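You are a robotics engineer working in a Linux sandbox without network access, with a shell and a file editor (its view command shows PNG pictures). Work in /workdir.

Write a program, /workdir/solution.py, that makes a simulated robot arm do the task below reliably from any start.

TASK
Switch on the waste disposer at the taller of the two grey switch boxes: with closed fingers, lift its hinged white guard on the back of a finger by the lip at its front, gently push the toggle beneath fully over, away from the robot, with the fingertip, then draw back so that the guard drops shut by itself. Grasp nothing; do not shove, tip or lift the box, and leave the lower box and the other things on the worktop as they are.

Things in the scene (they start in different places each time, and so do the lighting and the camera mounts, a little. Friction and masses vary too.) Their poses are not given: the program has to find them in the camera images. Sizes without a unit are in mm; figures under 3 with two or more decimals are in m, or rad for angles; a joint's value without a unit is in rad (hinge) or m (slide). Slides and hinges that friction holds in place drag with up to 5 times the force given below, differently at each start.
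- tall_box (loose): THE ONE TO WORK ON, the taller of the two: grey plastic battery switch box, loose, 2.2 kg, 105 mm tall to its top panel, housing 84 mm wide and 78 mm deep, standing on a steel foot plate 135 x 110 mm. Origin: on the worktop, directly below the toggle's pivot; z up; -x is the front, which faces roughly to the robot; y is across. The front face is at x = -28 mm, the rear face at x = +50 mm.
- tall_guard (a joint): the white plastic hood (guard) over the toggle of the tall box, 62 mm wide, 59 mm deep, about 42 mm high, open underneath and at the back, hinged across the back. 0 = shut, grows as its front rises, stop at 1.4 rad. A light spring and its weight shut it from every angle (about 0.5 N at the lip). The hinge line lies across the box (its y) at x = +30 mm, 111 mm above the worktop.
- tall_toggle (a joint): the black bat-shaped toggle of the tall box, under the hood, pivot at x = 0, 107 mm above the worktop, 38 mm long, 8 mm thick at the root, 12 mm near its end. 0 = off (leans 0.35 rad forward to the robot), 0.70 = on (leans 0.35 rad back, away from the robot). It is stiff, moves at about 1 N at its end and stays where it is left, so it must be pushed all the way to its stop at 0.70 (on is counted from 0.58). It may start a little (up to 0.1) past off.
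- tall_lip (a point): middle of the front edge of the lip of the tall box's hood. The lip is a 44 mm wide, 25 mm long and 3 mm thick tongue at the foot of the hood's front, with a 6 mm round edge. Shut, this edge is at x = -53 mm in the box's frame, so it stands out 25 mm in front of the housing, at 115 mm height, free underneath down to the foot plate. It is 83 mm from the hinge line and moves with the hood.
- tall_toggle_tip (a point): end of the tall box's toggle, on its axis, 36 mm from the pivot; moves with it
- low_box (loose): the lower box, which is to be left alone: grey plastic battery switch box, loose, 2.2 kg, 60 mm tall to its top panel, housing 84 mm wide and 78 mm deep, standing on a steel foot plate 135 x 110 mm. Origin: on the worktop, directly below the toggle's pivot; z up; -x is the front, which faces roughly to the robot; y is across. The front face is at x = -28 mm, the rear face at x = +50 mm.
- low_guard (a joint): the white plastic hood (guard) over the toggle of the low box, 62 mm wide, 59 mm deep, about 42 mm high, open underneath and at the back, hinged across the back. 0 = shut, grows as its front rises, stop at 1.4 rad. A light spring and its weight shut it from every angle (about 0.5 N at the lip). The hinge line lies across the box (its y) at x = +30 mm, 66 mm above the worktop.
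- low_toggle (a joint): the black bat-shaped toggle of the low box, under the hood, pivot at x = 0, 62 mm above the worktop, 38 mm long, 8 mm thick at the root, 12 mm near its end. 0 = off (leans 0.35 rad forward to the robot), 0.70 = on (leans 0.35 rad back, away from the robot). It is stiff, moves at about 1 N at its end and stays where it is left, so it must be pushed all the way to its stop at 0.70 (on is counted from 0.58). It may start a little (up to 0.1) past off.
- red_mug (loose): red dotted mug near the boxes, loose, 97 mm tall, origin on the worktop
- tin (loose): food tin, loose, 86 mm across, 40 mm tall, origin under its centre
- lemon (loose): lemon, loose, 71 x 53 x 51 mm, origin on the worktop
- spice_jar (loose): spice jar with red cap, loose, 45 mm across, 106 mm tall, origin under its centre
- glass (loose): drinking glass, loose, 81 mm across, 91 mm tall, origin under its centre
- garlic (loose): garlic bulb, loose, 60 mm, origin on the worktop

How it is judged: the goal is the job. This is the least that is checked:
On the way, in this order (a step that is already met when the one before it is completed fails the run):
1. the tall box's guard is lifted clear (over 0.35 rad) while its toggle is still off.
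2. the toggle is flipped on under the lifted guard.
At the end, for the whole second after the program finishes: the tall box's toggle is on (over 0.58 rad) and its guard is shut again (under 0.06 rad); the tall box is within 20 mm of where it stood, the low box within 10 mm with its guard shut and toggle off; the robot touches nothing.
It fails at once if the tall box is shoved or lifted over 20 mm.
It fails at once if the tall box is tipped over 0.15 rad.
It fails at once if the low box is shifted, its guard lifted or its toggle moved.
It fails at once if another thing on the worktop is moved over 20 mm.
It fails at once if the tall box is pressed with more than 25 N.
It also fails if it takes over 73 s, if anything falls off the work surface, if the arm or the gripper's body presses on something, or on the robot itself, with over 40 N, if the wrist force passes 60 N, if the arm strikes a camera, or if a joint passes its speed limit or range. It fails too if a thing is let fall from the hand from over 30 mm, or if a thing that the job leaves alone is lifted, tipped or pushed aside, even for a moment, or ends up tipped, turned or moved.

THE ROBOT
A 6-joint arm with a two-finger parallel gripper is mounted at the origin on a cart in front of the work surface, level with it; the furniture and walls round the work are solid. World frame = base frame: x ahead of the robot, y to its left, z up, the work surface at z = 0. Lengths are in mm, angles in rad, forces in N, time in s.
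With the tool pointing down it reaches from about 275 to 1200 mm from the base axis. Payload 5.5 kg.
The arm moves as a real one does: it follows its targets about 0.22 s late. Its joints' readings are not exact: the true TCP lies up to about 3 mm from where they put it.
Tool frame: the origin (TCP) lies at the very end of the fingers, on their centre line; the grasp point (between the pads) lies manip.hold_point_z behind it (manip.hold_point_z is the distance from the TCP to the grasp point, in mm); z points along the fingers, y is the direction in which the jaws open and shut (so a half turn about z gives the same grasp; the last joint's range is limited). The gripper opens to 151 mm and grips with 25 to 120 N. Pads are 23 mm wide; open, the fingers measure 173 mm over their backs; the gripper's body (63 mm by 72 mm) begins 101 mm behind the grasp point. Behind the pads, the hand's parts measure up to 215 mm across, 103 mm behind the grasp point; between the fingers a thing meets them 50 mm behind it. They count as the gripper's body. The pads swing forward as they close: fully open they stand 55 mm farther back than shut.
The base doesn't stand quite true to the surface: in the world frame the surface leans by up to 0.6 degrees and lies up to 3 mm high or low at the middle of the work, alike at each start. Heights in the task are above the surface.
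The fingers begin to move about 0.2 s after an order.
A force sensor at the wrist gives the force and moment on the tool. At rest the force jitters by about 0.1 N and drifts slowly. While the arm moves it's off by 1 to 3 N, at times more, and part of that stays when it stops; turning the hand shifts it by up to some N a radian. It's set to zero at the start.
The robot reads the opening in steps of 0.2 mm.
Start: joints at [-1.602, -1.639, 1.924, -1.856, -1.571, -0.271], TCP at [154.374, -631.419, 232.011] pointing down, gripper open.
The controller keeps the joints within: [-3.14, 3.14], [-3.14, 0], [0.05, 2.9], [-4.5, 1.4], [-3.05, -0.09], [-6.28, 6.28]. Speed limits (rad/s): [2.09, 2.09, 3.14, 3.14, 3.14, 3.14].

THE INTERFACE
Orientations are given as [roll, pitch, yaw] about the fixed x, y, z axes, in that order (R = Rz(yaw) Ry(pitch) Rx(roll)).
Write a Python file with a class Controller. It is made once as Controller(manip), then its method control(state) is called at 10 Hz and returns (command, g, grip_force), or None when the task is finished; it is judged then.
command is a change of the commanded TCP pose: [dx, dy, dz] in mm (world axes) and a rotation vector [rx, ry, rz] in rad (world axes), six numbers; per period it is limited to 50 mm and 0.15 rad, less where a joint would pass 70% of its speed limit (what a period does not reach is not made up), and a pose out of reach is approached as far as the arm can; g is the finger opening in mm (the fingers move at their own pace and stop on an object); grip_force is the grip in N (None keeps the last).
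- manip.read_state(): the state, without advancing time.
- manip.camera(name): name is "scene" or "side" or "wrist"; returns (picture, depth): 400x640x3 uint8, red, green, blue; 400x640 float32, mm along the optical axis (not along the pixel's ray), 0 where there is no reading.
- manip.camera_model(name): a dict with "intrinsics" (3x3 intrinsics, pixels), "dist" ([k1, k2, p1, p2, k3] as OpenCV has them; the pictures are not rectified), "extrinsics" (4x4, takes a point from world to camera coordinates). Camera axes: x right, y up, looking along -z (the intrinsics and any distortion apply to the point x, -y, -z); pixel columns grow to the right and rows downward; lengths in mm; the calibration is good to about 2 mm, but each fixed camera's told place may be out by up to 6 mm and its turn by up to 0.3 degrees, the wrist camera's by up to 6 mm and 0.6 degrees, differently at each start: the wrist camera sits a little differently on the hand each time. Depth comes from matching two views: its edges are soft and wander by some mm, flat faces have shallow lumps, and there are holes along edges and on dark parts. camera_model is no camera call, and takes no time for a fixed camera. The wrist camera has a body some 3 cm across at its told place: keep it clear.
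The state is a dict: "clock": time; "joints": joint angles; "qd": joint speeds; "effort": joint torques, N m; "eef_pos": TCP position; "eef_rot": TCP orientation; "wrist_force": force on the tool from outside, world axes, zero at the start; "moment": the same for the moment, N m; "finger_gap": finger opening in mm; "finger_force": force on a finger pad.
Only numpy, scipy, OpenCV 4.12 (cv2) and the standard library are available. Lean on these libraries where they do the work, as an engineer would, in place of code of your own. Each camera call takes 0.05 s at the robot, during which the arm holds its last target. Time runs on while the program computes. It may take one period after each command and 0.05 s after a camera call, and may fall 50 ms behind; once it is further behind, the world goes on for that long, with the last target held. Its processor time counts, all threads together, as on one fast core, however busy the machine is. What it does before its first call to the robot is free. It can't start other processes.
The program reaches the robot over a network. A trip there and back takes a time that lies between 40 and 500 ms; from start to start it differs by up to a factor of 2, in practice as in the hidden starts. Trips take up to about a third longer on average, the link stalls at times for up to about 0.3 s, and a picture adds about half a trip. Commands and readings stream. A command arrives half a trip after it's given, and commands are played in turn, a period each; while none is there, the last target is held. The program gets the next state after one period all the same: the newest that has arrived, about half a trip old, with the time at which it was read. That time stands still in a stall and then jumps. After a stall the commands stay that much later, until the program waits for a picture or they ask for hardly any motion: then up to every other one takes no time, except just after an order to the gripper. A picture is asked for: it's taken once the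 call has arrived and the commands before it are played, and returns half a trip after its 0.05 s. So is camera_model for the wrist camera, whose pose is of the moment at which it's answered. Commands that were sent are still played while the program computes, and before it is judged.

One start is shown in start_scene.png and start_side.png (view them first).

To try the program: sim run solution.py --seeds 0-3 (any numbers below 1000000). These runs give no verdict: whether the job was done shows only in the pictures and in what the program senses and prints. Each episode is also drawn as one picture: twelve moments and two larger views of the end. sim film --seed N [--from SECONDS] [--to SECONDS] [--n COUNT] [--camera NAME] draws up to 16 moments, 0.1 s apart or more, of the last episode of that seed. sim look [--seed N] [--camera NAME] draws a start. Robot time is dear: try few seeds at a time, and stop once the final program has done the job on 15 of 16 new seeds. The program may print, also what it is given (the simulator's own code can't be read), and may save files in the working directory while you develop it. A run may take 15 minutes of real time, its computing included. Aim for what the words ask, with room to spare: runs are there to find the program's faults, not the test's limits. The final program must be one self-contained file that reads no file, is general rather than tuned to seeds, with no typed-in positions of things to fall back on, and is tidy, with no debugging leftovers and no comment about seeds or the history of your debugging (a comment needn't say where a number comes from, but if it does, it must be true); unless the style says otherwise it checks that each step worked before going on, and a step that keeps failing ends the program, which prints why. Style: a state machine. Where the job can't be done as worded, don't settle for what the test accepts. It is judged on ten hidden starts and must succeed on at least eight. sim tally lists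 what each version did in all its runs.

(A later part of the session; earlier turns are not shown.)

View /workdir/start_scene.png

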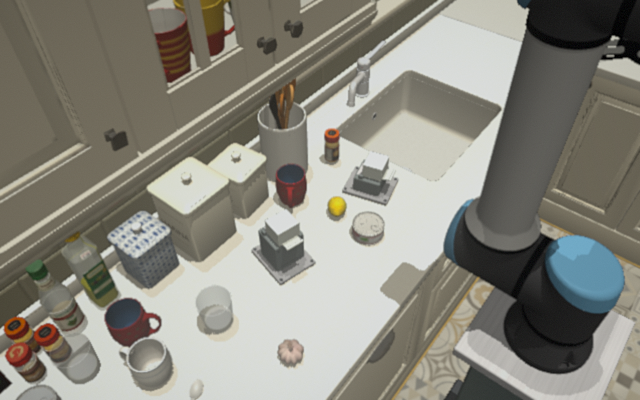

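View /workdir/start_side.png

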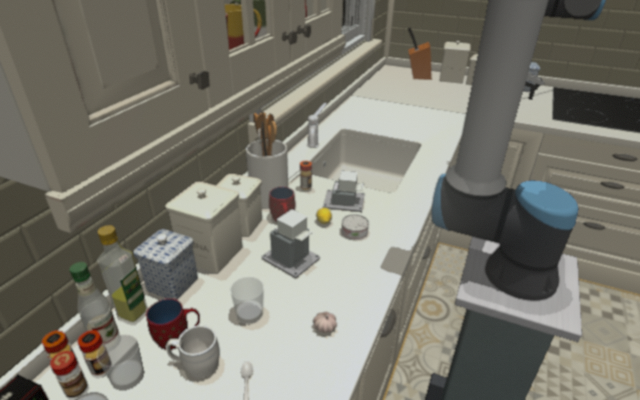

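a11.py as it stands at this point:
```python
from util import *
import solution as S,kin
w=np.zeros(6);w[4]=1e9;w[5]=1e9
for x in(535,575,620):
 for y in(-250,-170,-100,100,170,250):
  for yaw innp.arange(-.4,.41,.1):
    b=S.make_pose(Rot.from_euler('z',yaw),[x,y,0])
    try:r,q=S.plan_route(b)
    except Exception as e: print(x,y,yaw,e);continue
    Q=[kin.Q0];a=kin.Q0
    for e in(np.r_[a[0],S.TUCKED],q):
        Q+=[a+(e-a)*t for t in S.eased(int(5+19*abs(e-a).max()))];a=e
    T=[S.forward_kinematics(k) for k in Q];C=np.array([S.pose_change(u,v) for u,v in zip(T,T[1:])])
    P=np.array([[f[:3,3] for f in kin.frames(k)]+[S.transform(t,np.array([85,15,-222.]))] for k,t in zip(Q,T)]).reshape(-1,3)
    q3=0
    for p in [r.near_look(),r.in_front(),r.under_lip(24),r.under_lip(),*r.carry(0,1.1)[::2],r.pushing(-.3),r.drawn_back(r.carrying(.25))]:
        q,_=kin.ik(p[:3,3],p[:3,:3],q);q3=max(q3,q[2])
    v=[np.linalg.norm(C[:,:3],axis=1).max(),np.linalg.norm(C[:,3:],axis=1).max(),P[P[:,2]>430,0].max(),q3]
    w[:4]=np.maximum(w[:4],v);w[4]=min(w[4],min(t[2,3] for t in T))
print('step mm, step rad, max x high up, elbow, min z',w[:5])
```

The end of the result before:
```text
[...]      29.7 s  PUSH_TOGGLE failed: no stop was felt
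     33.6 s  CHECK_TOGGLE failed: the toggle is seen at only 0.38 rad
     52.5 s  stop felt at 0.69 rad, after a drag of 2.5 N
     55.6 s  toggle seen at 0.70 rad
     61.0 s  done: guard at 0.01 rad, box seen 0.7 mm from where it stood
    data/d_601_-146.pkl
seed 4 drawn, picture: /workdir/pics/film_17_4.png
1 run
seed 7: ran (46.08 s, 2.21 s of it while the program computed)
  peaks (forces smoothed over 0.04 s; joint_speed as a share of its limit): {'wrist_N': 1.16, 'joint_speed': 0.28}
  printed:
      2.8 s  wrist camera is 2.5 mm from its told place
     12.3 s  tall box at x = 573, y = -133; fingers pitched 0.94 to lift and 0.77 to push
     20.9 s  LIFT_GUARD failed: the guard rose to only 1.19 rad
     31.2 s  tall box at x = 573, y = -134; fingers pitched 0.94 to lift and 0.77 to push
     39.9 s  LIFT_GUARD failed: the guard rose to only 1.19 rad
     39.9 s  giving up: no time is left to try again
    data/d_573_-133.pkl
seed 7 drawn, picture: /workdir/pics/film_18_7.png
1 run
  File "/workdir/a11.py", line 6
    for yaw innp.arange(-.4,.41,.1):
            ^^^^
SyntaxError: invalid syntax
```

```bash
cd /workdir; sed -i 's/innp/in np/' a11.py; python3 a11.py; awk 'length>115' solution.py; sed -n 1,240p solution.py
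```

```bash
cd /workdir; sed -n '241,$p' solution.py
```

```text
535 -100 0.09999999999999987 the arm has no room to look at the box
step mm, step rad, max x high up, elbow, min z [ 57.396   0.092 502.895   2.851 232.012]
"""Switch on the guarded toggle of the taller switch box.

A state machine (see State). The shut fingers, one above the other, point forward and down.
The back of the upper finger carries the guard's lip and its tip pushes the toggle to the stop.
Lengths are in mm, angles in rad, forces in N; poses are 4x4 matrices.
"""
from collections import Counter
from enum import Enum, auto
from itertools import cycle, pairwise

import cv2
import numpy as np
from scipy import ndimage
from scipy.optimize import least_squares
from scipy.spatial.transform import Rotation

# The tall box in its own frame; cuboids are (low corner, high corner).
BODY = np.array([[[-28, -42, 0], [50, 42, 105]],            # housing
                 [[-56.5, -55, 0], [78.5, 55, 12]],         # foot plate
                 [[-500, -500, -200], [500, 500, 0]]])      # worktop
GUARD = np.array([[[-29, -31, 108], [27, 31, 153]],         # hood
                  [[-42, -22, 110], [-28, 22, 113]],        # root of the lip
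                  [[-55, -22, 112], [-42, 22, 116.5]]])     # front of the lip
SHUT_BOX = np.concatenate([BODY, GUARD])
HOOD_TOP = GUARD[0, 1, 2]
HINGE = np.array([30.0, 0.0, 111.0])
LIP = np.array([-53.0, 0.0, 115.0])
LIP_RADIUS = 3.0
PIVOT = np.array([0.0, 0.0, 107.0])
TOGGLE_PROFILE = [(4, 3.6), (32, 5.7), (36, 4.5), (39, 2.0)]    # (distance from the pivot, radius)
KNOB_LEVER = 32.0
KNOB_RADIUS = 6.0
TOGGLE_UPRIGHT = 0.35
TOGGLE_ON = 0.58
TOGGLE_STOP = 0.70

# The fingers in the tool frame. The nose is the rounded edge between the upper finger's back and end.
FINGER_HALF_WIDTH = 11.7
FINGER_THICKNESS = 10.5
OPEN_SETBACK = 52.0     # how far behind the TCP the wrist camera sees the open fingers end
PAD_LENGTH = 36.0
NOSE_RADIUS = 3.0
NOSE = np.array([0.0, NOSE_RADIUS - FINGER_THICKNESS, -NOSE_RADIUS])
HAND = np.array([[[-24, -38, -300], [24, 38, -45]], [[-17, -24, -45], [17, 24, -28]],
                 [[-15, -14, -28], [15, 14, 4]]])
OPEN = 151.0
GRIP_FORCE = 25.0

# The arm: Denavit-Hartenberg rows (d, a, alpha); the last d includes the hand.
LINKS = [(180.7, 0, np.pi / 2), (0, -612.7, 0), (0, -571.55, 0),
         (174.15, 0, np.pi / 2), (119.85, 0, -np.pi / 2), (399.0, 0, 0)]
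TUCKED = np.array([-2.15, 2.3, -2.0, -1.57, 0.3])           # joints 2 to 6, clear of the wall cupboards
ROOMY_MIN = np.array([-2.5, -2.7, 0.5, -4.0, -2.6, -3.0])   # joints in which the arm keeps clear of itself
ROOMY_MAX = np.array([2.5, -1.2, 2.84, -0.8, -0.5, 3.0])
TURN_WEIGHTS = np.repeat([1.0, 300.0], 3)                   # a turn counts as this many mm per rad
PITCHES = np.radians(np.arange(40, 63, 2))

# The job.
TRAVEL_SPEED = 280.0
CLEAR_OF_LIP = -76.0    # x of the nose at which the hand passes in front of the lip
LIP_STANDOFF = 24.0     # the fingers come down this far short of their place under the lip
FIRST_SEAT = 19.0       # the lip lands this far behind the nose ...
LAST_SEAT = 11.0        # ... and slides forward to here as it rises
GUARD_RAISED = 1.1
GUARD_CLEAR = 0.8       # the least the camera must see of that
GUARD_RELEASE = 0.25    # the finger slides out from under the lip at this angle
GUARD_SHUT = 0.045
PUSH_START = -0.3       # places of the nose, as angles on the toggle's arc
SWAY_FADE = (0.38, 0.48)
SLOW_DOWN = (0.55, TOGGLE_STOP - 0.06)
PUSH_END = TOGGLE_STOP + 0.13
PUSH_SPEEDS = (3.2, 0.45)   # mm/s before and after slowing down
SWAY = 2.5
SWAY_PERIOD = 0.8
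STOP_FORCE = 1.2        # a rise over the toggle's own drag that shows its stop
PUSH_FORCE_LIMIT = 10.0
MOVE_FORCE_LIMIT = 7.0
BOX_STAYED = 5.0

PERIOD = 0.1
TIME_LIMIT = 73.0
ATTEMPTS = 3


class StepFailed(Exception):
    """A step did not have the effect it should have."""


# ---------------------------------------------------------------- geometry

def make_pose(rotation, position):
    pose = np.eye(4)
    pose[:3, :3] = rotation.as_matrix()
    pose[:3, 3] = position
    return pose


def transform(pose, points):
    return points @ pose[:3, :3].T + pose[:3, 3]


def to_frame(pose, points):
    return (points - pose[:3, 3]) @ pose[:3, :3]


def pose_change(start, end):
    """Translation and rotation vector, in world axes, from one pose to another."""
    turn = Rotation.from_matrix(end[:3, :3] @ start[:3, :3].T)
    return np.r_[end[:3, 3] - start[:3, 3], turn.as_rotvec()]


def changed_pose(start, change):
    turn = Rotation.from_rotvec(change[3:]) * Rotation.from_matrix(start[:3, :3])
    return make_pose(turn, start[:3, 3] + change[:3])


def distance(pose, other):
    return np.linalg.norm(pose[:3, 3] - other[:3, 3])


def path_lengths(vertices):
    return np.r_[0, np.cumsum(np.linalg.norm(np.diff(vertices, axis=0), axis=1))]


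def along_polyline(vertices, shares):
    """The points at the given shares of a polyline's length."""
    lengths = path_lengths(vertices)
    return np.stack([np.interp(shares * lengths[-1], lengths, column) for column in vertices.T], -1)


def about_y(angle, vectors):
    return Rotation.from_euler("y", angle).apply(vectors)


def surface_distance(cuboids, points):
    """Signed distance from each point to a union of cuboids."""
    beyond = np.abs(points[:, None] - cuboids.mean(1)) - (cuboids[:, 1] - cuboids[:, 0]) / 2
    return (np.linalg.norm(np.maximum(beyond, 0), axis=2) + np.minimum(beyond.max(2), 0)).min(1)


def forward_kinematics(joints):
    pose = np.eye(4)
    for angle, (d, a, alpha) in zip(joints + np.array([np.pi, 0, 0, 0, 0, -np.pi / 2]), LINKS):
        c, s, ca, sa = np.cos(angle), np.sin(angle), np.cos(alpha), np.sin(alpha)
        pose = pose @ [[c, -s * ca, s * sa, a * c], [s, c * ca, -c * sa, a * s], [0, sa, ca, d], [0, 0, 0, 1]]
    return pose


def inverse_kinematics(pose, guess):
    """Joints for a TCP pose, or None if the arm would be cramped there."""
    fit = least_squares(lambda joints: TURN_WEIGHTS * pose_change(forward_kinematics(joints), pose),
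                        guess, bounds=(ROOMY_MIN, ROOMY_MAX), max_nfev=25, xtol=1e-5)
    return fit.x if fit.cost < 0.1 else None


class Route:
    """The TCP poses of the job, laid out by where the nose is in the box's frame.

    The fingers point down by low_pitch under the lip, where the arm is most cramped,
    and by push_pitch above the housing.
    """

    def __init__(self, box, low_pitch, push_pitch):
        self.box = box
        self.low_pitch = low_pitch
        self.push_pitch = push_pitch
        self.toggle_y = 0.0

    def tcp(self, nose, pitch):
        rotation = Rotation.from_euler("zy", [-np.pi / 2, np.pi / 2 + pitch])
        return self.box @ make_pose(rotation, nose - rotation.apply(NOSE))

    def far_look(self):
        return self.tcp([-55, 35, 330], self.low_pitch)

    def near_look(self):
        return self.tcp([-55, 35, 205], self.low_pitch)

    def in_front(self):
        return self.tcp([CLEAR_OF_LIP, 0, 140], self.low_pitch)

    @staticmethod
    def nose_under(lip, seat, pitch):
        """Where the nose is when the lip lies on the finger's back, seat mm behind it."""
        return lip + about_y(pitch, [seat, 0, -LIP_RADIUS - NOSE_RADIUS])

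    def under_lip(self, standoff=0.0):
        return self.tcp(self.nose_under(LIP, FIRST_SEAT, self.low_pitch) - [standoff, 0, 9], self.low_pitch)

    def carrying(self, guard_angle):
        """The finger rises straight up at first, as pressing towards the hinge would jam the lip."""
        lip = HINGE + about_y(guard_angle, LIP - HINGE)
        pitch = np.interp(guard_angle, [0.3, 0.6], [self.low_pitch, self.push_pitch])
        seat = max(LAST_SEAT, FIRST_SEAT - (lip[0] - LIP[0]) / np.cos(self.low_pitch))
        aside = np.interp(guard_angle, [0.6, GUARD_RAISED], [0, 8])     # uncovers the toggle for the camera
        return self.tcp(self.nose_under(lip, seat, pitch) + [0, aside, 0], pitch)

    def carry(self, from_angle, to_angle):
        return [self.carrying(angle) for angle in np.linspace(from_angle, to_angle, 15)]

    def pushing(self, toggle_angle, sway=0.0):
        """The nose follows the arc of the toggle's knob; negative angles give a level run-up to it."""
        on_arc, run_up = max(toggle_angle, 0.0), min(toggle_angle, 0.0) * KNOB_LEVER
        lever = np.interp(on_arc, [0, TOGGLE_UPRIGHT], [KNOB_LEVER + 1, KNOB_LEVER + 2.5])
        nose = PIVOT + about_y(on_arc - TOGGLE_UPRIGHT, [-KNOB_RADIUS - NOSE_RADIUS, 0, lever])
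        return self.tcp(nose + [run_up, self.toggle_y + sway, 0], self.push_pitch)

    def nose(self, tcp):
        return to_frame(self.box, transform(tcp, NOSE))

    def pushed_angle(self, tcp):
        """How far along the toggle's arc the nose is."""
        x, _, z = self.nose(tcp) - PIVOT
        return TOGGLE_UPRIGHT + np.arctan2(x, z) + np.arcsin((KNOB_RADIUS + NOSE_RADIUS) / np.hypot(x, z))

    def drawn_back(self, tcp):
        """The same pose, moved level towards the robot until the fingers are clear of the lip."""
        pose = tcp.copy()
        pose[:3, 3] -= self.box[:3, 0] * max(0.0, self.nose(tcp)[0] - CLEAR_OF_LIP)
        return pose


def plan_route(box):
    """The flattest route the arm has room for, and the joints at its far look."""
    guess = np.r_[np.arctan2(box[1, 3], box[0, 3]) - 0.5, TUCKED]

    def flattest(tightest_pose):
        for pitch in PITCHES:
            if inverse_kinematics(tightest_pose(Route(box, pitch, pitch)), guess) is not None:
                return pitch
        raise StepFailed("the arm has no room to work at the box")

    route = Route(box, flattest(lambda trial: trial.under_lip(LIP_STANDOFF)),
                  flattest(lambda trial: trial.pushing(PUSH_START)))
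    joints = inverse_kinematics(route.far_look(), guess)
    if joints is None:
        raise StepFailed("the arm has no room to look at the box")
    return route, joints
```

```text
# ---------------------------------------------------------------- vision

def camera_pose(model):
    """The camera's told pose, with OpenCV's axes."""
    return np.linalg.inv(model["extrinsics"]) @ np.diag([1.0, -1.0, -1.0, 1.0])


class View:
    """A picture with its depth, its lens and the pose it was taken from."""

    def __init__(self, picture, depth, model, pose):
        self.grey = cv2.cvtColor(picture, cv2.COLOR_RGB2GRAY).astype(np.float32)
        self.depth = depth
        self.intrinsics = np.array(model["intrinsics"], float)
        self.dist = np.array(model["dist"], float)
        self.pose = pose

    def project(self, points):
        pixels, _ = cv2.projectPoints(to_frame(self.pose, points), np.zeros(3), np.zeros(3),
                                      self.intrinsics, self.dist)
        return pixels[:, 0]

    def brightness(self, pixels):
        """Log brightness, so that differences do not depend on the lighting."""
        grey = ndimage.map_coordinates(self.grey, [pixels[..., 1], pixels[..., 0]], order=1, mode="nearest")
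        return np.log(grey + 30)

    def match_dark_outline(self, inside, outside, reach):
        """Slide pairs of pixels that straddle an outline: the best contrast and the shift that gives it."""
        steps = np.arange(-reach, reach + 0.1, 0.5)
        shifts = np.stack(np.meshgrid(steps, steps), -1).reshape(-1, 1, 2)
        rise = self.brightness(outside + shifts) - self.brightness(inside + shifts)
        contrasts = np.sqrt(np.maximum(rise, 0)).mean(1)
        return contrasts.max(), shifts[np.argmax(contrasts), 0]

    def cloud(self, depth_scale=1.0):
        """World points, without those smeared across a jump in depth."""
        window = np.ones((3, 3), np.uint8)
        nearest = cv2.erode(np.where(self.depth > 0, self.depth, np.float32(1e6)), window)
        smooth = cv2.dilate(self.depth, window) - nearest < 0.025 * self.depth
        rows, columns = np.nonzero((self.depth > 0) & smooth)
        pixels = np.c_[columns, rows].astype(float)[:, None]
        rays = cv2.undistortPoints(pixels, self.intrinsics, self.dist)[:, 0]
        depths = depth_scale * self.depth[rows, columns, None]
        return transform(self.pose, np.c_[rays, np.ones(len(rays))] * depths)


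def thinned(points, count):
    return points[np.random.default_rng(0).permutation(len(points))[:count]]


def find_fingertip(view, tcp, gap, setback, sides):
    """Match the dark outline of the fingertips on the given sides (-1, +1).

    Returns the outline's middle in the world and the pixel at which it is seen.
    """
    edge, outward = [], []
    for side in sides:
        for z in np.linspace(-24, -6, 10):
            edge.append([FINGER_HALF_WIDTH, side * (gap / 2 + FINGER_THICKNESS), z - setback])
            outward.append([0, 0.7 * side, 0])
        for y in np.linspace(3.5, 8, 10):
            edge.append([FINGER_HALF_WIDTH, side * (gap / 2 + y), -NOSE_RADIUS - setback])
            outward.append([0.6, 0, 0])
    edge, outward = np.array(edge), np.array(outward)
    _, shift = view.match_dark_outline(view.project(transform(tcp, edge - outward)),
                                       view.project(transform(tcp, edge + outward)), 24)
    middle = transform(tcp, edge.mean(0, keepdims=True))
    return middle, view.project(middle)[0] + shift


def calibrate_wrist_camera(open_view, open_gap, shut_view, tcp):
    """The camera's offset from its told place, in tool axes, from where it sees the fingertips."""
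    sightings = [(open_view, *find_fingertip(open_view, tcp, open_gap, OPEN_SETBACK, [side]))
                 for side in (-1, 1)]
    sightings.append((shut_view, *find_fingertip(shut_view, tcp, 0.0, 0.0, [-1, 1])))

    def misses(offset):
        return np.concatenate([view.project(point - tcp[:3, :3] @ offset)[0] - pixel
                               for view, point, pixel in sightings])

    fit = least_squares(misses, np.zeros(3))
    if np.abs(fit.fun).max() > 4 or np.linalg.norm(fit.x) > 14:
        raise StepFailed("the wrist camera does not see the fingertips where they should be")
    return fit.x


def range_error(points):
    """How much too far along the fingers these tool-frame points put the heel of the pads; 0 if unseen."""
    on_heel = np.all(np.abs(points - [0, 0, -PAD_LENGTH]) < [8, 1.5, 8], axis=1)
    return np.median(points[on_heel, 2]) + PAD_LENGTH if on_heel.sum() >= 30 else 0.0


def fit_box(cloud, guess, count, noise):
    """Fit the shut tall box to the points round a guess: its pose and the share of points it explains."""
    local = to_frame(guess, cloud)
    near = (np.abs(local[:, 0] - 5) < 85) & (np.abs(local[:, 1]) < 75) & (np.abs(local[:, 2] - 90) < 110)
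    points = thinned(cloud[near], count)
    raised = to_frame(guess, points)[:, 2] > 65
    if raised.sum() < 50:
        return guess, 0.0

    def misses(change):
        return surface_distance(SHUT_BOX, to_frame(changed_pose(guess, change), points))

    reach = np.array([30, 30, 20, 0.03, 0.03, 0.5])
    change = np.zeros(6)
    for scale in (3 * noise, noise):
        change = least_squares(misses, change, bounds=(-reach, reach), x_scale=reach, loss="cauchy",
                               f_scale=scale, ftol=1e-4, max_nfev=25).x
    return changed_pose(guess, change), np.mean(np.abs(misses(change)[raised]) < 3 * noise)


def centred_on_hood(box, cloud):
    """Seen from the front, the fit leaves the box some play sideways; the hood's outline takes it up."""
    local = to_frame(box, cloud)
    hood = local[(local[:, 2] > LIP[2] + 10) & (np.abs(surface_distance(GUARD, local)) < 5)]
    if len(hood) < 50:
        raise StepFailed("the hood is not in view")
    return box @ make_pose(Rotation.identity(), [0, np.percentile(hood[:, 1], [5, 95]).mean(), 0])


def find_tall_box(cloud):
    """Try the box under every hood-sized patch at the height of its hood and keep the best fit."""
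    cell, reach = 6.0, 1000.0
    cloud = cloud[(cloud[:, 0] > 250) & (np.hypot(cloud[:, 0], cloud[:, 1]) < reach)]
    level = cloud[np.abs(cloud[:, 2] - HOOD_TOP) < 16]
    cells = tuple(((level[:, :2] + reach) / cell).astype(int).T)
    occupied = np.zeros((int(2 * reach / cell) + 1,) * 2, bool)
    occupied[cells] = True
    labels, patches = ndimage.label(occupied, np.ones((3, 3)))
    fits = []
    for patch in range(1, patches + 1):
        if 1800 < np.sum(labels == patch) * cell ** 2 < 7500:
            origin = np.median(level[labels[cells] == patch], axis=0) - [0, 0, HOOD_TOP]
            fits += [fit_box(cloud, make_pose(Rotation.from_euler("z", yaw), origin), 600, 2.0)
                     for yaw in (-0.35, 0.35)]
    box, share = max(fits, key=lambda fit: fit[1], default=(None, 0.0))
    if share < 0.75:
        raise StepFailed("nothing on the worktop has the shape of the tall box")
    return box


def measure_guard(cloud, box):
    """The guard's angle that best explains the points above the housing."""
    local = to_frame(box, cloud) - HINGE
    swept = (np.abs(local[:, 1]) < 35) & (local[:, 2] > 0) & (np.hypot(local[:, 0], local[:, 2]) < 90)
    points = thinned(local[swept], 600)
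    if len(points) < 50:
        raise StepFailed("the guard is not in view")
    angles = np.arange(-0.1, 1.41, 0.01)
    misses = [np.minimum(np.abs(surface_distance(GUARD, HINGE + about_y(-angle, points))), 5).mean()
              for angle in angles]
    return angles[np.argmin(misses)]


def measure_toggle(view, box):
    """Match the toggle's dark outline: its angle, and how far across the box it is from where expected."""
    turns = np.linspace(0, 2 * np.pi, 24, endpoint=False)
    surface = np.array([[radius * np.cos(turn), radius * np.sin(turn), lever]
                        for lever, radius in TOGGLE_PROFILE for turn in turns])
    matches = []
    for angle in np.arange(-0.16, 0.9, 0.02):
        pixels = view.project(transform(box, PIVOT + about_y(angle - TOGGLE_UPRIGHT, surface)))
        hull = cv2.convexHull(pixels.astype(np.float32))[:, 0]
        hull = np.r_[hull, hull[:1]]
        outline = along_polyline(hull, np.linspace(0, 1, 50, endpoint=False))
        normals = (np.roll(outline, -1, 0) - np.roll(outline, 1, 0))[:, ::-1] * [1, -1]
        normals /= np.linalg.norm(normals, axis=1, keepdims=True)
        matches.append((*view.match_dark_outline(outline - normals, outline + normals, 7), angle))
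    contrast, shift, angle = max(matches, key=lambda match: match[0])
    if contrast < 0.3:
        raise StepFailed("the toggle is not in view")
    pivot, beside = view.project(transform(box, np.array([PIVOT, PIVOT + [0, 1, 0]])))
    return angle, shift @ (beside - pivot) / np.sum((beside - pivot) ** 2)


# ---------------------------------------------------------------- motion

def eased(steps):
    """Shares of a move, one per period, that start and end slowly."""
    share = np.linspace(0, 1, steps + 1)[1:]
    return share ** 2 * (3 - 2 * share)


class Arm:
    """Keeps the commanded pose and opening. Its motions are generators of one command per period."""

    def __init__(self, state):
        self.update(state)
        self.target = self.tcp
        self.opening = OPEN

    def update(self, state):
        self.state = state
        self.tcp = make_pose(Rotation.from_euler("xyz", state["eef_rot"]), state["eef_pos"])
        self.force = np.array(state["wrist_force"], float)

    def step_to(self, pose):
        change = pose_change(self.target, pose)
        self.target = pose
        return change

    @staticmethod
    def hold(seconds):
        for _ in range(round(seconds / PERIOD)):
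            yield np.zeros(6)

    def wait_for(self, condition, what):
        for command in self.hold(4.0):
            if condition():
                return
            yield command
        raise StepFailed(f"timed out waiting for {what}")

    def settle(self):
        yield from self.wait_for(
            lambda: distance(self.tcp, self.target) < 1.0 and np.abs(self.state["qd"]).max() < 0.03,
            "the arm to reach its target")

    def set_opening(self, opening):
        self.opening = opening
        yield from self.wait_for(lambda: abs(self.state["finger_gap"] - opening) < 1.0, "the fingers")

    def move_joints(self, *waypoints):
        start = np.array(self.state["joints"])
        for end in waypoints:
            poses = [forward_kinematics(joints) for joints in np.linspace(start, end, 11)]
            sweep = 10 * max(np.linalg.norm(pose_change(*pair) * TURN_WEIGHTS) for pair in pairwise(poses))
            for share in eased(int(sweep / TRAVEL_SPEED / PERIOD) + 3):
                yield self.step_to(forward_kinematics(start + (end - start) * share))
            start = end
        yield from self.settle()

    def follow(self, poses, speed):
        """Send the hand through the poses at a mean speed, and stop if something resists."""
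        start, free_force = self.target, self.force
        path = np.array([pose_change(start, pose) for pose in [start, *poses]]) * TURN_WEIGHTS
        steps = int(path_lengths(path)[-1] / speed / PERIOD) + 3
        for change in along_polyline(path, eased(steps)) / TURN_WEIGHTS:
            if np.linalg.norm(self.force - free_force) > MOVE_FORCE_LIMIT:
                yield self.step_to(self.tcp)
                raise StepFailed("the hand met unexpected resistance")
            yield self.step_to(changed_pose(start, change))

    def move(self, poses, speed):
        yield from self.follow(poses, speed)
        yield from self.settle()


# ---------------------------------------------------------------- the state machine

class State(Enum):
    CALIBRATE = auto()
    SURVEY = auto()
    TRAVEL = auto()
    LOCATE = auto()
    LIFT_GUARD = auto()
    PUSH_TOGGLE = auto()
    CHECK_TOGGLE = auto()
    DRAW_BACK = auto()
    CHECK_SHUT = auto()
    DONE = auto()


# After a state has failed: where the job is taken up again, and the seconds it needs from there.
RETRY = {
    State.CALIBRATE: (State.CALIBRATE, 54), State.SURVEY: (State.SURVEY, 51),
    State.TRAVEL: (State.TRAVEL, 49), State.LOCATE: (State.LOCATE, 43),
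    State.LIFT_GUARD: (State.LOCATE, 46), State.PUSH_TOGGLE: (State.CHECK_TOGGLE, 11),
    State.CHECK_TOGGLE: (State.PUSH_TOGGLE, 29), State.DRAW_BACK: (State.CHECK_SHUT, 8),
    State.CHECK_SHUT: (State.CHECK_SHUT, 7)}
AT_THE_BOX = {State.LIFT_GUARD, State.PUSH_TOGGLE, State.CHECK_TOGGLE, State.DRAW_BACK}


class Controller:
    """Each state is a generator that yields commands and returns the next state or raises StepFailed."""

    def __init__(self, manip):
        self.manip = manip
        self.arm = Arm(manip.read_state())
        self.handlers = {
            State.CALIBRATE: self.calibrate, State.SURVEY: self.survey, State.TRAVEL: self.travel,
            State.LOCATE: self.locate, State.LIFT_GUARD: self.lift_guard,
            State.PUSH_TOGGLE: self.push_toggle, State.CHECK_TOGGLE: self.check_toggle,
            State.DRAW_BACK: self.draw_back, State.CHECK_SHUT: self.check_shut}
        self.fixed_cameras = cycle(["scene", "side"])
        self.wrist_model = None
        self.mount = None           # the wrist camera's pose in the tool frame
        self.depth_scale = 1.0
        self.route = None
        self.look_joints = None
        self.commands = self.run()

    def control(self, state):
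        self.arm.update(state)
        command = next(self.commands, None)
        return None if command is None else (command, self.arm.opening, GRIP_FORCE)

    def report(self, message):
        print(f"{self.arm.state['clock']:5.1f} s  {message}")

    def run(self):
        state, failures = State.CALIBRATE, Counter()
        while state is not State.DONE:
            try:
                state = yield from self.handlers[state]()
            except StepFailed as failure:
                failures[state] += 1
                self.report(f"{state.name} failed: {failure}")
                state = yield from self.recover(state, failures[state])

    def recover(self, failed, attempts):
        """Choose the state that follows a failure and bring the hand to where it can begin."""
        resume, seconds = RETRY[failed]
        if attempts >= ATTEMPTS:
            self.report(f"giving up: {failed.name} failed {attempts} times")
            resume = State.DONE
        elif self.arm.state["clock"] + seconds > TIME_LIMIT:
            self.report("giving up: no time is left to try again")
            resume = State.DONE
        yield from self.arm.hold(1.5)
        self.arm.target = self.arm.tcp
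        if failed in AT_THE_BOX and resume not in AT_THE_BOX:
            try:
                yield from self.arm.move([self.route.drawn_back(self.arm.target)], 40)
            except StepFailed as failure:
                self.report(f"giving up: cannot draw back, {failure}")
                resume = State.DONE
        return resume

    def wrist_view(self):
        picture, depth = self.manip.camera("wrist")
        self.arm.update(self.manip.read_state())
        return View(picture, depth, self.wrist_model, self.arm.tcp @ self.mount)

    def cloud_without_hand(self, view):
        cloud = view.cloud(self.depth_scale)
        cloud = cloud[np.linalg.norm(cloud - self.route.box[:3, 3], axis=1) < 250]
        return cloud[surface_distance(HAND, to_frame(self.arm.tcp, cloud)) > 0]

    def sight_box(self, cloud):
        box, share = fit_box(cloud, self.route.box, 2500, 1.0)
        if share < 0.85:
            raise StepFailed("the wrist camera does not see the tall box with its guard shut")
        return centred_on_hood(box, cloud)

    def calibrate(self):
        """Shut the fingers, and find from their tips how the wrist camera sits on the hand."""
        self.wrist_model = self.manip.camera_model("wrist")
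        self.mount = np.linalg.inv(self.arm.tcp) @ camera_pose(self.wrist_model)
        yield from self.arm.set_opening(OPEN)
        open_view, open_gap = self.wrist_view(), self.arm.state["finger_gap"]
        yield from self.arm.set_opening(0.0)
        offset = calibrate_wrist_camera(open_view, open_gap, self.wrist_view(), self.arm.tcp)
        self.mount[:3, 3] += offset
        self.report(f"wrist camera is {np.linalg.norm(offset):.1f} mm from its told place")
        return State.SURVEY

    def survey(self):
        """Find the tall box with a fixed camera and plan how to reach it."""
        yield from self.arm.settle()
        name = next(self.fixed_cameras)
        model = self.manip.camera_model(name)
        view = View(*self.manip.camera(name), model, camera_pose(model))
        self.route, self.look_joints = plan_route(find_tall_box(view.cloud()))
        return State.TRAVEL

    def travel(self):
        """Tuck the arm in and swing round to the box."""
        yield from self.arm.move_joints(np.r_[self.arm.state["joints"][0], TUCKED], self.look_joints)
        return State.LOCATE

    def locate(self):
        """Fix the box's pose from close by; the known move between two views gives the depth's scale."""
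        route, cameras, sights = self.route, [], []
        for pose in (route.far_look(), route.near_look()):
            yield from self.arm.move([pose], 110)
            view = self.wrist_view()
            route.box = self.sight_box(self.cloud_without_hand(view))
            cameras.append(view.pose)
            sights.append(transform(route.box, np.array([0, 0, HOOD_TOP / 2])) - view.pose[:3, 3])
        scale = self.depth_scale * distance(*cameras) / np.linalg.norm(sights[0] - sights[1])
        if abs(scale - 1) > 0.03:
            raise StepFailed("two views of the box disagree")
        self.depth_scale = scale
        # Slide the camera along its line of sight to the TCP, so that it still sees the fingertips in place.
        error = range_error(to_frame(self.arm.tcp, view.cloud(scale)))
        self.mount[:3, 3] *= 1 - error / self.mount[2, 3]
        view.pose = self.arm.tcp @ self.mount
        route.box = self.sight_box(self.cloud_without_hand(view))
        self.report(f"tall box at x = {route.box[0, 3]:.0f}, y = {route.box[1, 3]:.0f}; "
                    f"fingers pitched {route.low_pitch:.2f} to lift and {route.push_pitch:.2f} to push")
        return State.LIFT_GUARD

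    def lift_guard(self):
        """Slip under the lip and raise it until the toggle can be seen."""
        route = self.route
        yield from self.arm.follow([route.in_front(), route.under_lip(LIP_STANDOFF)], 90)
        yield from self.arm.move([route.under_lip()], 40)
        yield from self.arm.move(route.carry(0.0, GUARD_RAISED), 38)
        view = self.wrist_view()
        guard = measure_guard(self.cloud_without_hand(view), route.box)
        if guard < GUARD_CLEAR:
            raise StepFailed(f"the guard rose to only {guard:.2f} rad")
        toggle, route.toggle_y = measure_toggle(view, route.box)
        self.report(f"guard lifted to {guard:.2f} rad, toggle seen at {toggle:.2f} rad")
        return State.PUSH_TOGGLE

    def push_toggle(self):
        """Push along the toggle's arc, creeping at the end, until the force shows its stop.

        Early in the push the lip has to climb the finger's knuckle, where friction would lock it;
        a slight sway along the lip keeps it sliding.
        """
        arm, route = self.arm, self.route
        yield from arm.move(route.carry(GUARD_RAISED, 0.5) + [route.pushing(PUSH_START)], 45)
        free_force, clock = arm.force, None
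        angle, phase, drags = PUSH_START, 0.0, []
        while angle < PUSH_END and np.linalg.norm(arm.force - free_force) < PUSH_FORCE_LIMIT:
            if arm.state["clock"] != clock:     # hold still while the link is stalled
                clock, reached = arm.state["clock"], route.pushed_angle(arm.tcp)
                if reached > SWAY_FADE[1]:
                    drags.append((free_force - arm.force) @ route.box[:3, 0])
                if reached > TOGGLE_ON and min(drags[-2:]) > np.median(drags) + STOP_FORCE:
                    self.report(f"stop felt at {reached:.2f} rad, after a drag of {np.median(drags):.1f} N")
                    yield from self.ease_off()
                    return State.CHECK_TOGGLE
                angle += np.interp(angle, SLOW_DOWN, PUSH_SPEEDS) * PERIOD / KNOB_LEVER
                phase += 2 * np.pi * PERIOD / SWAY_PERIOD
            yield arm.step_to(route.pushing(angle, np.interp(angle, SWAY_FADE, [SWAY, 0]) * np.sin(phase)))
        reached = route.pushed_angle(arm.tcp)
        yield from self.ease_off()
        raise StepFailed("no stop was felt" if angle >= PUSH_END else f"the push jammed at {reached:.2f} rad")

    def ease_off(self):
        """Take the load off the toggle at once."""
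        yield self.arm.step_to(self.route.pushing(self.route.pushed_angle(self.arm.tcp) - 0.1))
        yield from self.arm.settle()

    def check_toggle(self):
        """Raise the finger off the toggle, the guard still on it, and see that the toggle is on."""
        yield from self.arm.move(self.route.carry(0.9, GUARD_RAISED), 38)
        toggle, _ = measure_toggle(self.wrist_view(), self.route.box)
        if toggle < TOGGLE_ON:
            raise StepFailed(f"the toggle is seen at only {toggle:.2f} rad")
        self.report(f"toggle seen at {toggle:.2f} rad")
        return State.DRAW_BACK

    def draw_back(self):
        """Draw back and down, so that the guard slides off the finger and drops only a short way."""
        path = self.route.carry(GUARD_RAISED, GUARD_RELEASE)
        yield from self.arm.follow(path + [self.route.drawn_back(path[-1])], 50)
        return State.CHECK_SHUT

    def check_shut(self):
        """From above, see that the guard is shut and the box has stayed in its place."""
        route = self.route
        yield from self.arm.move([route.in_front(), route.near_look()], 90)
        cloud = self.cloud_without_hand(self.wrist_view())
        box = self.sight_box(cloud)
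        guard, shift = measure_guard(cloud, box), distance(box, route.box)
        if guard > GUARD_SHUT or shift > BOX_STAYED:
            raise StepFailed(f"the guard is at {guard:.2f} rad and the box has moved {shift:.1f} mm")
        self.report(f"done: guard at {guard:.2f} rad, box seen {shift:.1f} mm from where it stood")
        return State.DONE
```

```bash
cd /workdir; md5sum solution.py; sim run solution.py --seeds 100-103 | tee final1.txt; grep -q failed final1.txt || sim run solution.py --seeds 104-107 | tee final2.txt
```

```text
b741ec8c6fc7337e2fb15e3029add70b  solution.py
seed 100: ran (53.13 s, 1.77 s of it while the program computed)
  peaks (forces smoothed over 0.04 s; joint_speed as a share of its limit): {'wrist_N': 8.49, 'joint_speed': 0.33}
  printed:
      3.1 s  wrist camera is 4.7 mm from its told place
     14.6 s  tall box at x = 609, y = 194; fingers pitched 0.70 to lift and 0.70 to push
     22.7 s  guard lifted to 1.20 rad, toggle seen at 0.08 rad
     42.6 s  stop felt at 0.72 rad, after a drag of 4.3 N
     46.2 s  toggle seen at 0.74 rad
     51.4 s  done: guard at 0.01 rad, box seen 0.7 mm from where it stood
seed 101: ran (50.48 s, 1.75 s of it while the program computed)
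  peaks (forces smoothed over 0.04 s; joint_speed as a share of its limit): {'wrist_N': 6.82, 'joint_speed': 0.29}
  printed:
      3.2 s  wrist camera is 3.8 mm from its told place
     12.8 s  tall box at x = 573, y = -128; fingers pitched 0.80 to lift and 0.70 to push
     21.3 s  guard lifted to 1.20 rad, toggle seen at 0.08 rad
     39.6 s  stop felt at 0.70 rad, after a drag of 2.2 N
     43.3 s  toggle seen at 0.74 rad
     48.8 s  done: guard at -0.00 rad, box seen 0.9 mm from where it stood
seed 102: ran (50.61 s, 1.77 s of it while the program computed)
  peaks (forces smoothed over 0.04 s; joint_speed as a share of its limit): {'wrist_N': 5.65, 'joint_speed': 0.35}
  printed:
      2.7 s  wrist camera is 6.2 mm from its told place
     13.4 s  tall box at x = 561, y = 192; fingers pitched 0.77 to lift and 0.70 to push
     21.2 s  guard lifted to 1.19 rad, toggle seen at 0.04 rad
     40.4 s  stop felt at 0.72 rad, after a drag of 2.0 N
     43.7 s  toggle seen at 0.72 rad
     49.0 s  done: guard at -0.00 rad, box seen 0.3 mm from where it stood
seed 103: ran (46.73 s, 1.7 s of it while the program computed)
  peaks (forces smoothed over 0.04 s; joint_speed as a share of its limit): {'wrist_N': 5.42, 'joint_speed': 0.29}
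  printed:
      2.6 s  wrist camera is 4.7 mm from its told place
     11.3 s  tall box at x = 612, y = -227; fingers pitched 0.70 to lift and 0.70 to push
     18.7 s  guard lifted to 1.20 rad, toggle seen at 0.06 rad
     37.0 s  stop felt at 0.71 rad, after a drag of 1.7 N
     40.1 s  toggle seen at 0.74 rad
     45.1 s  done: guard at 0.01 rad, box seen 0.5 mm from where it stood
seed 100 drawn, picture: /workdir/pics/film_22_100.png
seed 101 drawn, picture: /workdir/pics/film_22_101.png
seed 102 drawn, picture: /workdir/pics/film_22_102.png
seed 103 drawn, picture: /workdir/pics/film_22_103.png
4 run
seed 104: ran (50.73 s, 1.74 s of it while the program computed)
  peaks (forces smoothed over 0.04 s; joint_speed as a share of its limit): {'wrist_N': 7.75, 'joint_speed': 0.33}
  printed:
      3.0 s  wrist camera is 3.9 mm from its told place
     14.2 s  tall box at x = 609, y = 205; fingers pitched 0.70 to lift and 0.70 to push
     22.1 s  guard lifted to 1.19 rad, toggle seen at 0.06 rad
     40.2 s  stop felt at 0.70 rad, after a drag of 3.9 N
     43.8 s  toggle seen at 0.76 rad
     49.0 s  done: guard at 0.01 rad, box seen 0.1 mm from where it stood
seed 105: ran (49.13 s, 1.93 s of it while the program computed)
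  peaks (forces smoothed over 0.04 s; joint_speed as a share of its limit): {'wrist_N': 6.24, 'joint_speed': 0.29}
  printed:
      2.6 s  wrist camera is 4.9 mm from its told place
     11.8 s  tall box at x = 592, y = -221; fingers pitched 0.77 to lift and 0.70 to push
     19.8 s  guard lifted to 1.21 rad, toggle seen at 0.02 rad
     39.2 s  stop felt at 0.72 rad, after a drag of 1.8 N
     42.3 s  toggle seen at 0.72 rad
     47.5 s  done: guard at -0.00 rad, box seen 0.5 mm from where it stood
seed 106: ran (47.2 s, 1.77 s of it while the program computed)
  peaks (forces smoothed over 0.04 s; joint_speed as a share of its limit): {'wrist_N': 6.93, 'joint_speed': 0.29}
  printed:
      2.4 s  wrist camera is 1.3 mm from its told place
     11.1 s  tall box at x = 621, y = -222; fingers pitched 0.70 to lift and 0.70 to push
     18.9 s  guard lifted to 1.20 rad, toggle seen at 0.04 rad
     37.6 s  stop felt at 0.71 rad, after a drag of 3.2 N
     40.7 s  toggle seen at 0.74 rad
     45.6 s  done: guard at 0.01 rad, box seen 0.9 mm from where it stood
seed 107: ran (48.62 s, 1.68 s of it while the program computed)
  peaks (forces smoothed over 0.04 s; joint_speed as a share of its limit): {'wrist_N': 8.55, 'joint_speed': 0.33}
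  printed:
      2.7 s  wrist camera is 3.5 mm from its told place
     13.3 s  tall box at x = 622, y = 172; fingers pitched 0.70 to lift and 0.70 to push
     21.0 s  guard lifted to 1.20 rad, toggle seen at 0.02 rad
     38.8 s  stop felt at 0.69 rad, after a drag of 4.7 N
     42.0 s  toggle seen at 0.74 rad
     47.0 s  done: guard at 0.01 rad, box seen 0.2 mm from where it stood
seed 104 drawn, picture: /workdir/pics/film_26_104.png
seed 105 drawn, picture: /workdir/pics/film_26_105.png
seed 106 drawn, picture: /workdir/pics/film_26_106.png
seed 107 drawn, picture: /workdir/pics/film_26_107.png
4 run
```

```bash
cd /workdir; sim run solution.py --seeds 108-111 | tee final3.txt; grep -q failed final3.txt || sim run solution.py --seeds 112-115 | tee final4.txt; sim film --seed 107 --from 16 --to 46 --n 16 --camera wrist
```

```text
seed 108: ran (51.18 s, 1.82 s of it while the program computed)
  peaks (forces smoothed over 0.04 s; joint_speed as a share of its limit): {'wrist_N': 5.77, 'joint_speed': 0.32}
  printed:
      3.0 s  wrist camera is 6.7 mm from its told place
     14.0 s  tall box at x = 611, y = 198; fingers pitched 0.70 to lift and 0.70 to push
     21.9 s  guard lifted to 1.19 rad, toggle seen at 0.02 rad
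     40.7 s  stop felt at 0.71 rad, after a drag of 1.6 N
     44.3 s  toggle seen at 0.70 rad
     49.5 s  done: guard at -0.00 rad, box seen 0.6 mm from where it stood
seed 109: ran (48.6 s, 1.79 s of it while the program computed)
  peaks (forces smoothed over 0.04 s; joint_speed as a share of its limit): {'wrist_N': 6.6, 'joint_speed': 0.35}
  printed:
      2.4 s  wrist camera is 5.8 mm from its told place
     13.1 s  tall box at x = 555, y = 239; fingers pitched 0.70 to lift and 0.70 to push
     20.5 s  guard lifted to 1.16 rad, toggle seen at 0.08 rad
     38.8 s  stop felt at 0.70 rad, after a drag of 3.1 N
     42.0 s  toggle seen at 0.70 rad
     47.0 s  done: guard at 0.01 rad, box seen 0.5 mm from where it stood
seed 110: ran (49.09 s, 1.93 s of it while the program computed)
  peaks (forces smoothed over 0.04 s; joint_speed as a share of its limit): {'wrist_N': 5.75, 'joint_speed': 0.28}
  printed:
      2.6 s  wrist camera is 4.3 mm from its told place
     11.5 s  tall box at x = 569, y = -135; fingers pitched 0.91 to lift and 0.77 to push
     19.8 s  guard lifted to 1.19 rad, toggle seen at 0.08 rad
     38.6 s  stop felt at 0.71 rad, after a drag of 1.9 N
     41.9 s  toggle seen at 0.72 rad
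     47.4 s  done: guard at -0.00 rad, box seen 0.4 mm from where it stood
seed 111: ran (48.83 s, 1.88 s of it while the program computed)
  peaks (forces smoothed over 0.04 s; joint_speed as a share of its limit): {'wrist_N': 7.55, 'joint_speed': 0.29}
  printed:
      2.3 s  wrist camera is 2.7 mm from its told place
     12.1 s  tall box at x = 598, y = 124; fingers pitched 0.87 to lift and 0.73 to push
     20.1 s  guard lifted to 1.20 rad, toggle seen at 0.02 rad
     39.1 s  stop felt at 0.71 rad, after a drag of 4.8 N
     42.0 s  toggle seen at 0.74 rad
     47.2 s  done: guard at -0.00 rad, box seen 0.1 mm from where it stood
seed 108 drawn, picture: /workdir/pics/film_30_108.png
seed 109 drawn, picture: /workdir/pics/film_30_109.png
seed 110 drawn, picture: /workdir/pics/film_30_110.png
seed 111 drawn, picture: /workdir/pics/film_30_111.png
4 run
seed 112: ran (48.11 s, 1.7 s of it while the program computed)
  peaks (forces smoothed over 0.04 s; joint_speed as a share of its limit): {'wrist_N': 5.88, 'joint_speed': 0.32}
  printed:
      2.7 s  wrist camera is 3.1 mm from its told place
     13.3 s  tall box at x = 610, y = 178; fingers pitched 0.70 to lift and 0.70 to push
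     20.8 s  guard lifted to 1.20 rad, toggle seen at 0.08 rad
     38.2 s  stop felt at 0.69 rad, after a drag of 2.0 N
     41.5 s  toggle seen at 0.72 rad
     46.5 s  done: guard at 0.01 rad, box seen 0.8 mm from where it stood
seed 113: ran (51.05 s, 1.9 s of it while the program computed)
  peaks (forces smoothed over 0.04 s; joint_speed as a share of its limit): {'wrist_N': 9.62, 'joint_speed': 0.31}
  printed:
      2.7 s  wrist camera is 4.5 mm from its told place
     12.6 s  tall box at x = 554, y = 140; fingers pitched 0.91 to lift and 0.77 to push
     21.1 s  guard lifted to 1.18 rad, toggle seen at 0.06 rad
     40.7 s  stop felt at 0.72 rad, after a drag of 3.2 N
     44.0 s  toggle seen at 0.76 rad
     49.4 s  done: guard at 0.01 rad, box seen 0.5 mm from where it stood
seed 114: ran (47.93 s, 1.83 s of it while the program computed)
  peaks (forces smoothed over 0.04 s; joint_speed as a share of its limit): {'wrist_N': 8.05, 'joint_speed': 0.29}
  printed:
      2.7 s  wrist camera is 5.4 mm from its told place
     11.6 s  tall box at x = 595, y = -163; fingers pitched 0.73 to lift and 0.70 to push
     19.2 s  guard lifted to 1.20 rad, toggle seen at 0.04 rad
     38.2 s  stop felt at 0.72 rad, after a drag of 3.7 N
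     41.3 s  toggle seen at 0.70 rad
     46.3 s  done: guard at -0.00 rad, box seen 0.0 mm from where it stood
seed 115: ran (46.73 s, 1.85 s of it while the program computed)
  peaks (forces smoothed over 0.04 s; joint_speed as a share of its limit): {'wrist_N': 5.45, 'joint_speed': 0.29}
  printed:
      2.5 s  wrist camera is 7.1 mm from its told place
     11.1 s  tall box at x = 553, y = -229; fingers pitched 0.70 to lift and 0.70 to push
     18.6 s  guard lifted to 1.20 rad, toggle seen at 0.06 rad
     37.1 s  stop felt at 0.71 rad, after a drag of 1.8 N
     40.2 s  toggle seen at 0.74 rad
     45.1 s  done: guard at -0.00 rad, box seen 0.9 mm from where it stood
seed 112 drawn, picture: /workdir/pics/film_34_112.png
seed 113 drawn, picture: /workdir/pics/film_34_113.png
seed 114 drawn, picture: /workdir/pics/film_34_114.png
seed 115 drawn, picture: /workdir/pics/film_34_115.png
4 run
picture: /workdir/pics/part_0_107.png
```

```bash
cd /workdir; python3 - <<'E'
import cv2,glob,numpy as np
o=[]
for s in range(100,116):
    im=cv2.imread(glob.glob('pics/film_*_%d.png'%s)[0]);a=im[:225,:300][55:215,90:240];b=im[450:675,900:1200][55:215,90:240]
    o.append(cv2.resize(np.hstack([b,np.clip(cv2.absdiff(a,b).astype(int)*3,0,255).astype(np.uint8)]),None,fx=1.6,fy=1.6))
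cv2.imwrite('pics/a.png',np.vstack([np.hstack(o[i:i+4]) for i in(0,4,8,12)]))
E
md5sum solution.py; sim tally; mkdir -p dev; mv a*.py probe*.py qs*.py kin.py util.py dev.py dev_tail.py steep.py short.py nolift.py final*.txt data dev/; ls
```

View /workdir/pics/a.png

View /workdir/pics/part_0_107.png

```text
b741ec8c6fc7337e2fb15e3029add70b  solution.py
version 1, probe0.py: 2 runs, on seeds 0-1; peak wrist force 0 N, highest fall 0 mm, largest shift of a thing to be left alone 0 mm
version 2, probe1.py: 2 runs, on seeds 0-1; peak wrist force 2 N, highest fall 0 mm, largest shift of a thing to be left alone 0 mm
version 3, probe2.py: 2 runs, on seeds 0-1; peak wrist force 9 N, highest fall 0 mm, largest shift of a thing to be left alone 0 mm
version 4, probe3.py: 2 runs, on seeds 1,11; peak wrist force 17 N, highest fall 0 mm, largest shift of a thing to be left alone 0 mm
version 5, dev.py: 4 runs, on seeds 2-5; peak wrist force 8 N, highest fall 0 mm, largest shift of a thing to be left alone 0 mm
version 6, dev.py: 3 runs, on seeds 8-10; peak wrist force 6 N, highest fall 0 mm, largest shift of a thing to be left alone 0 mm
version 7, steep.py: 1 runs, on seeds 5; peak wrist force 6 N, highest fall 0 mm, largest shift of a thing to be left alone 0 mm
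version 8, short.py: 1 runs, on seeds 4; peak wrist force 7 N, highest fall 0 mm, largest shift of a thing to be left alone 0 mm
version 9, nolift.py: 1 runs, on seeds 7; peak wrist force 1 N, highest fall 0 mm, largest shift of a thing to be left alone 0 mm
version 10, solution.py as it stands: 16 runs, on seeds 100-115; peak wrist force 10 N, highest fall 0 mm, largest shift of a thing to be left alone 0 mm
dev
pics
solution.py
start_scene.png
start_side.png
```

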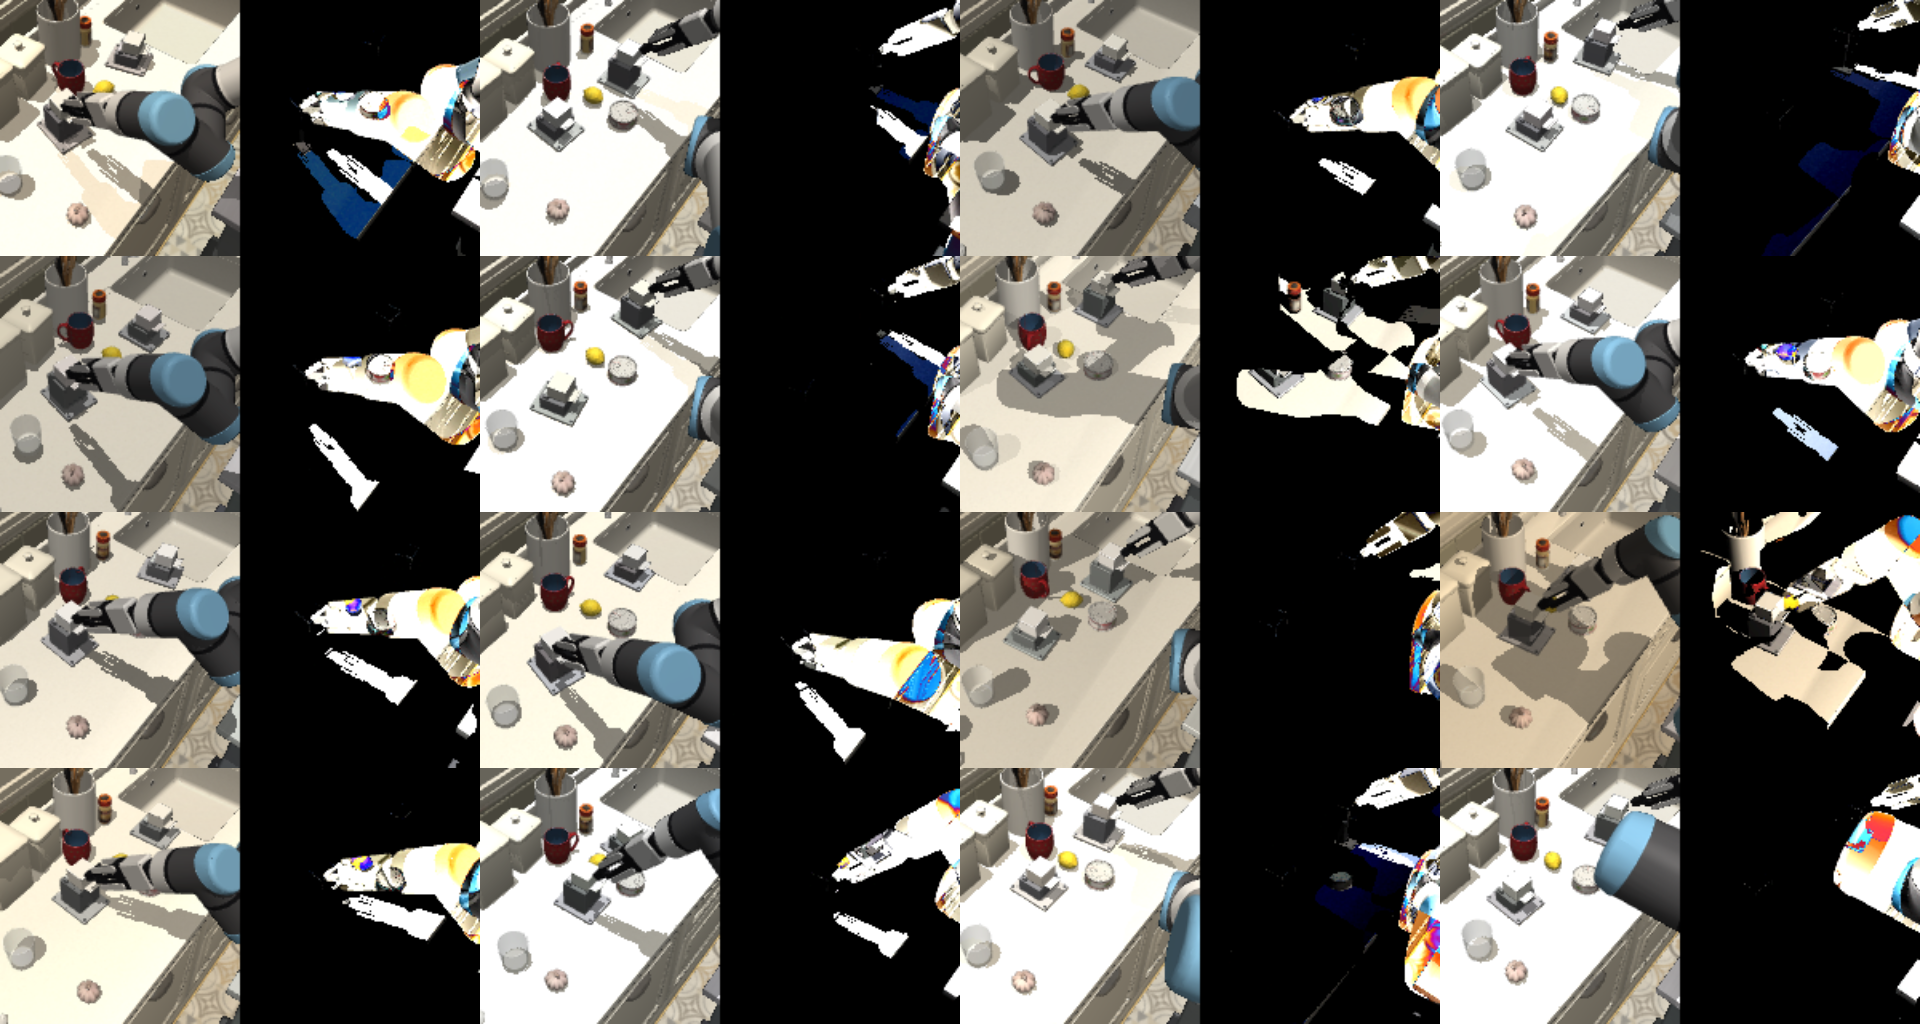

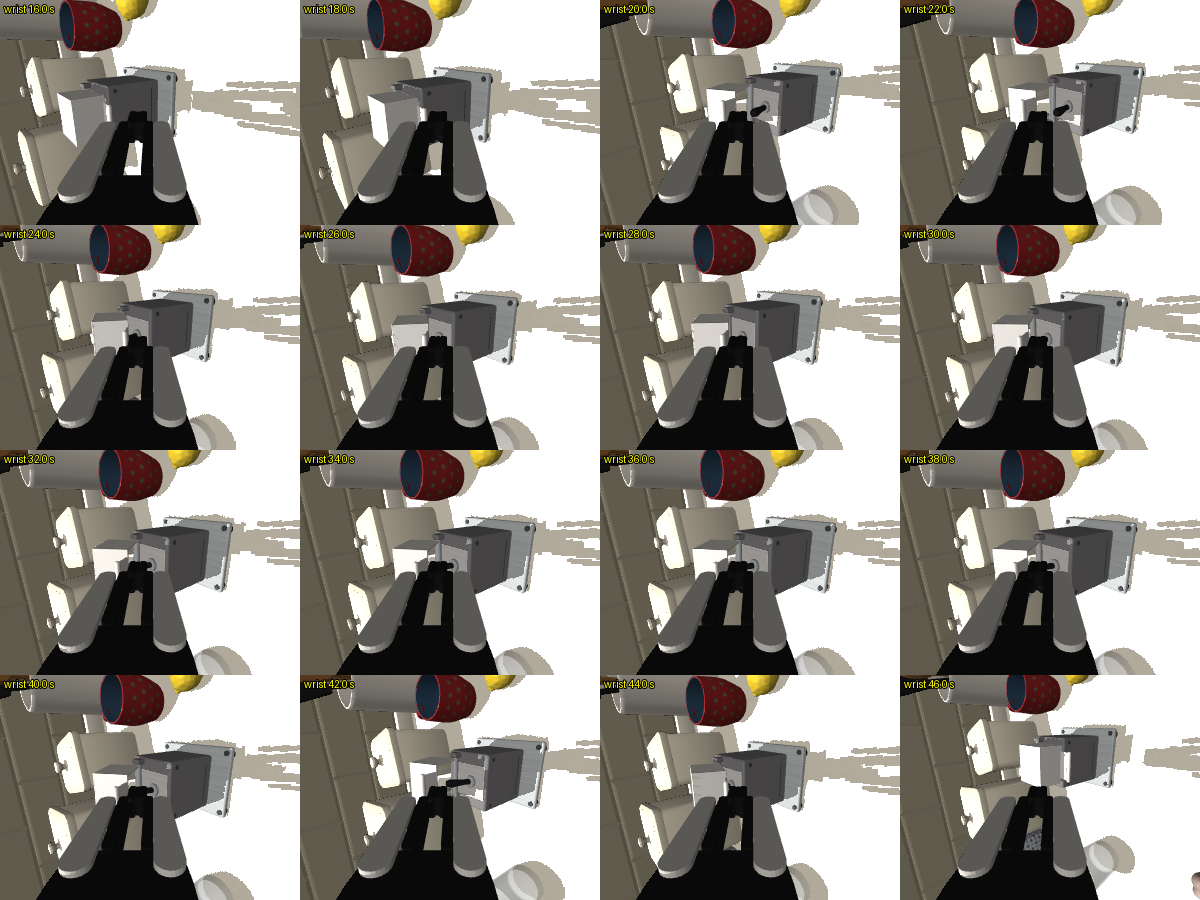

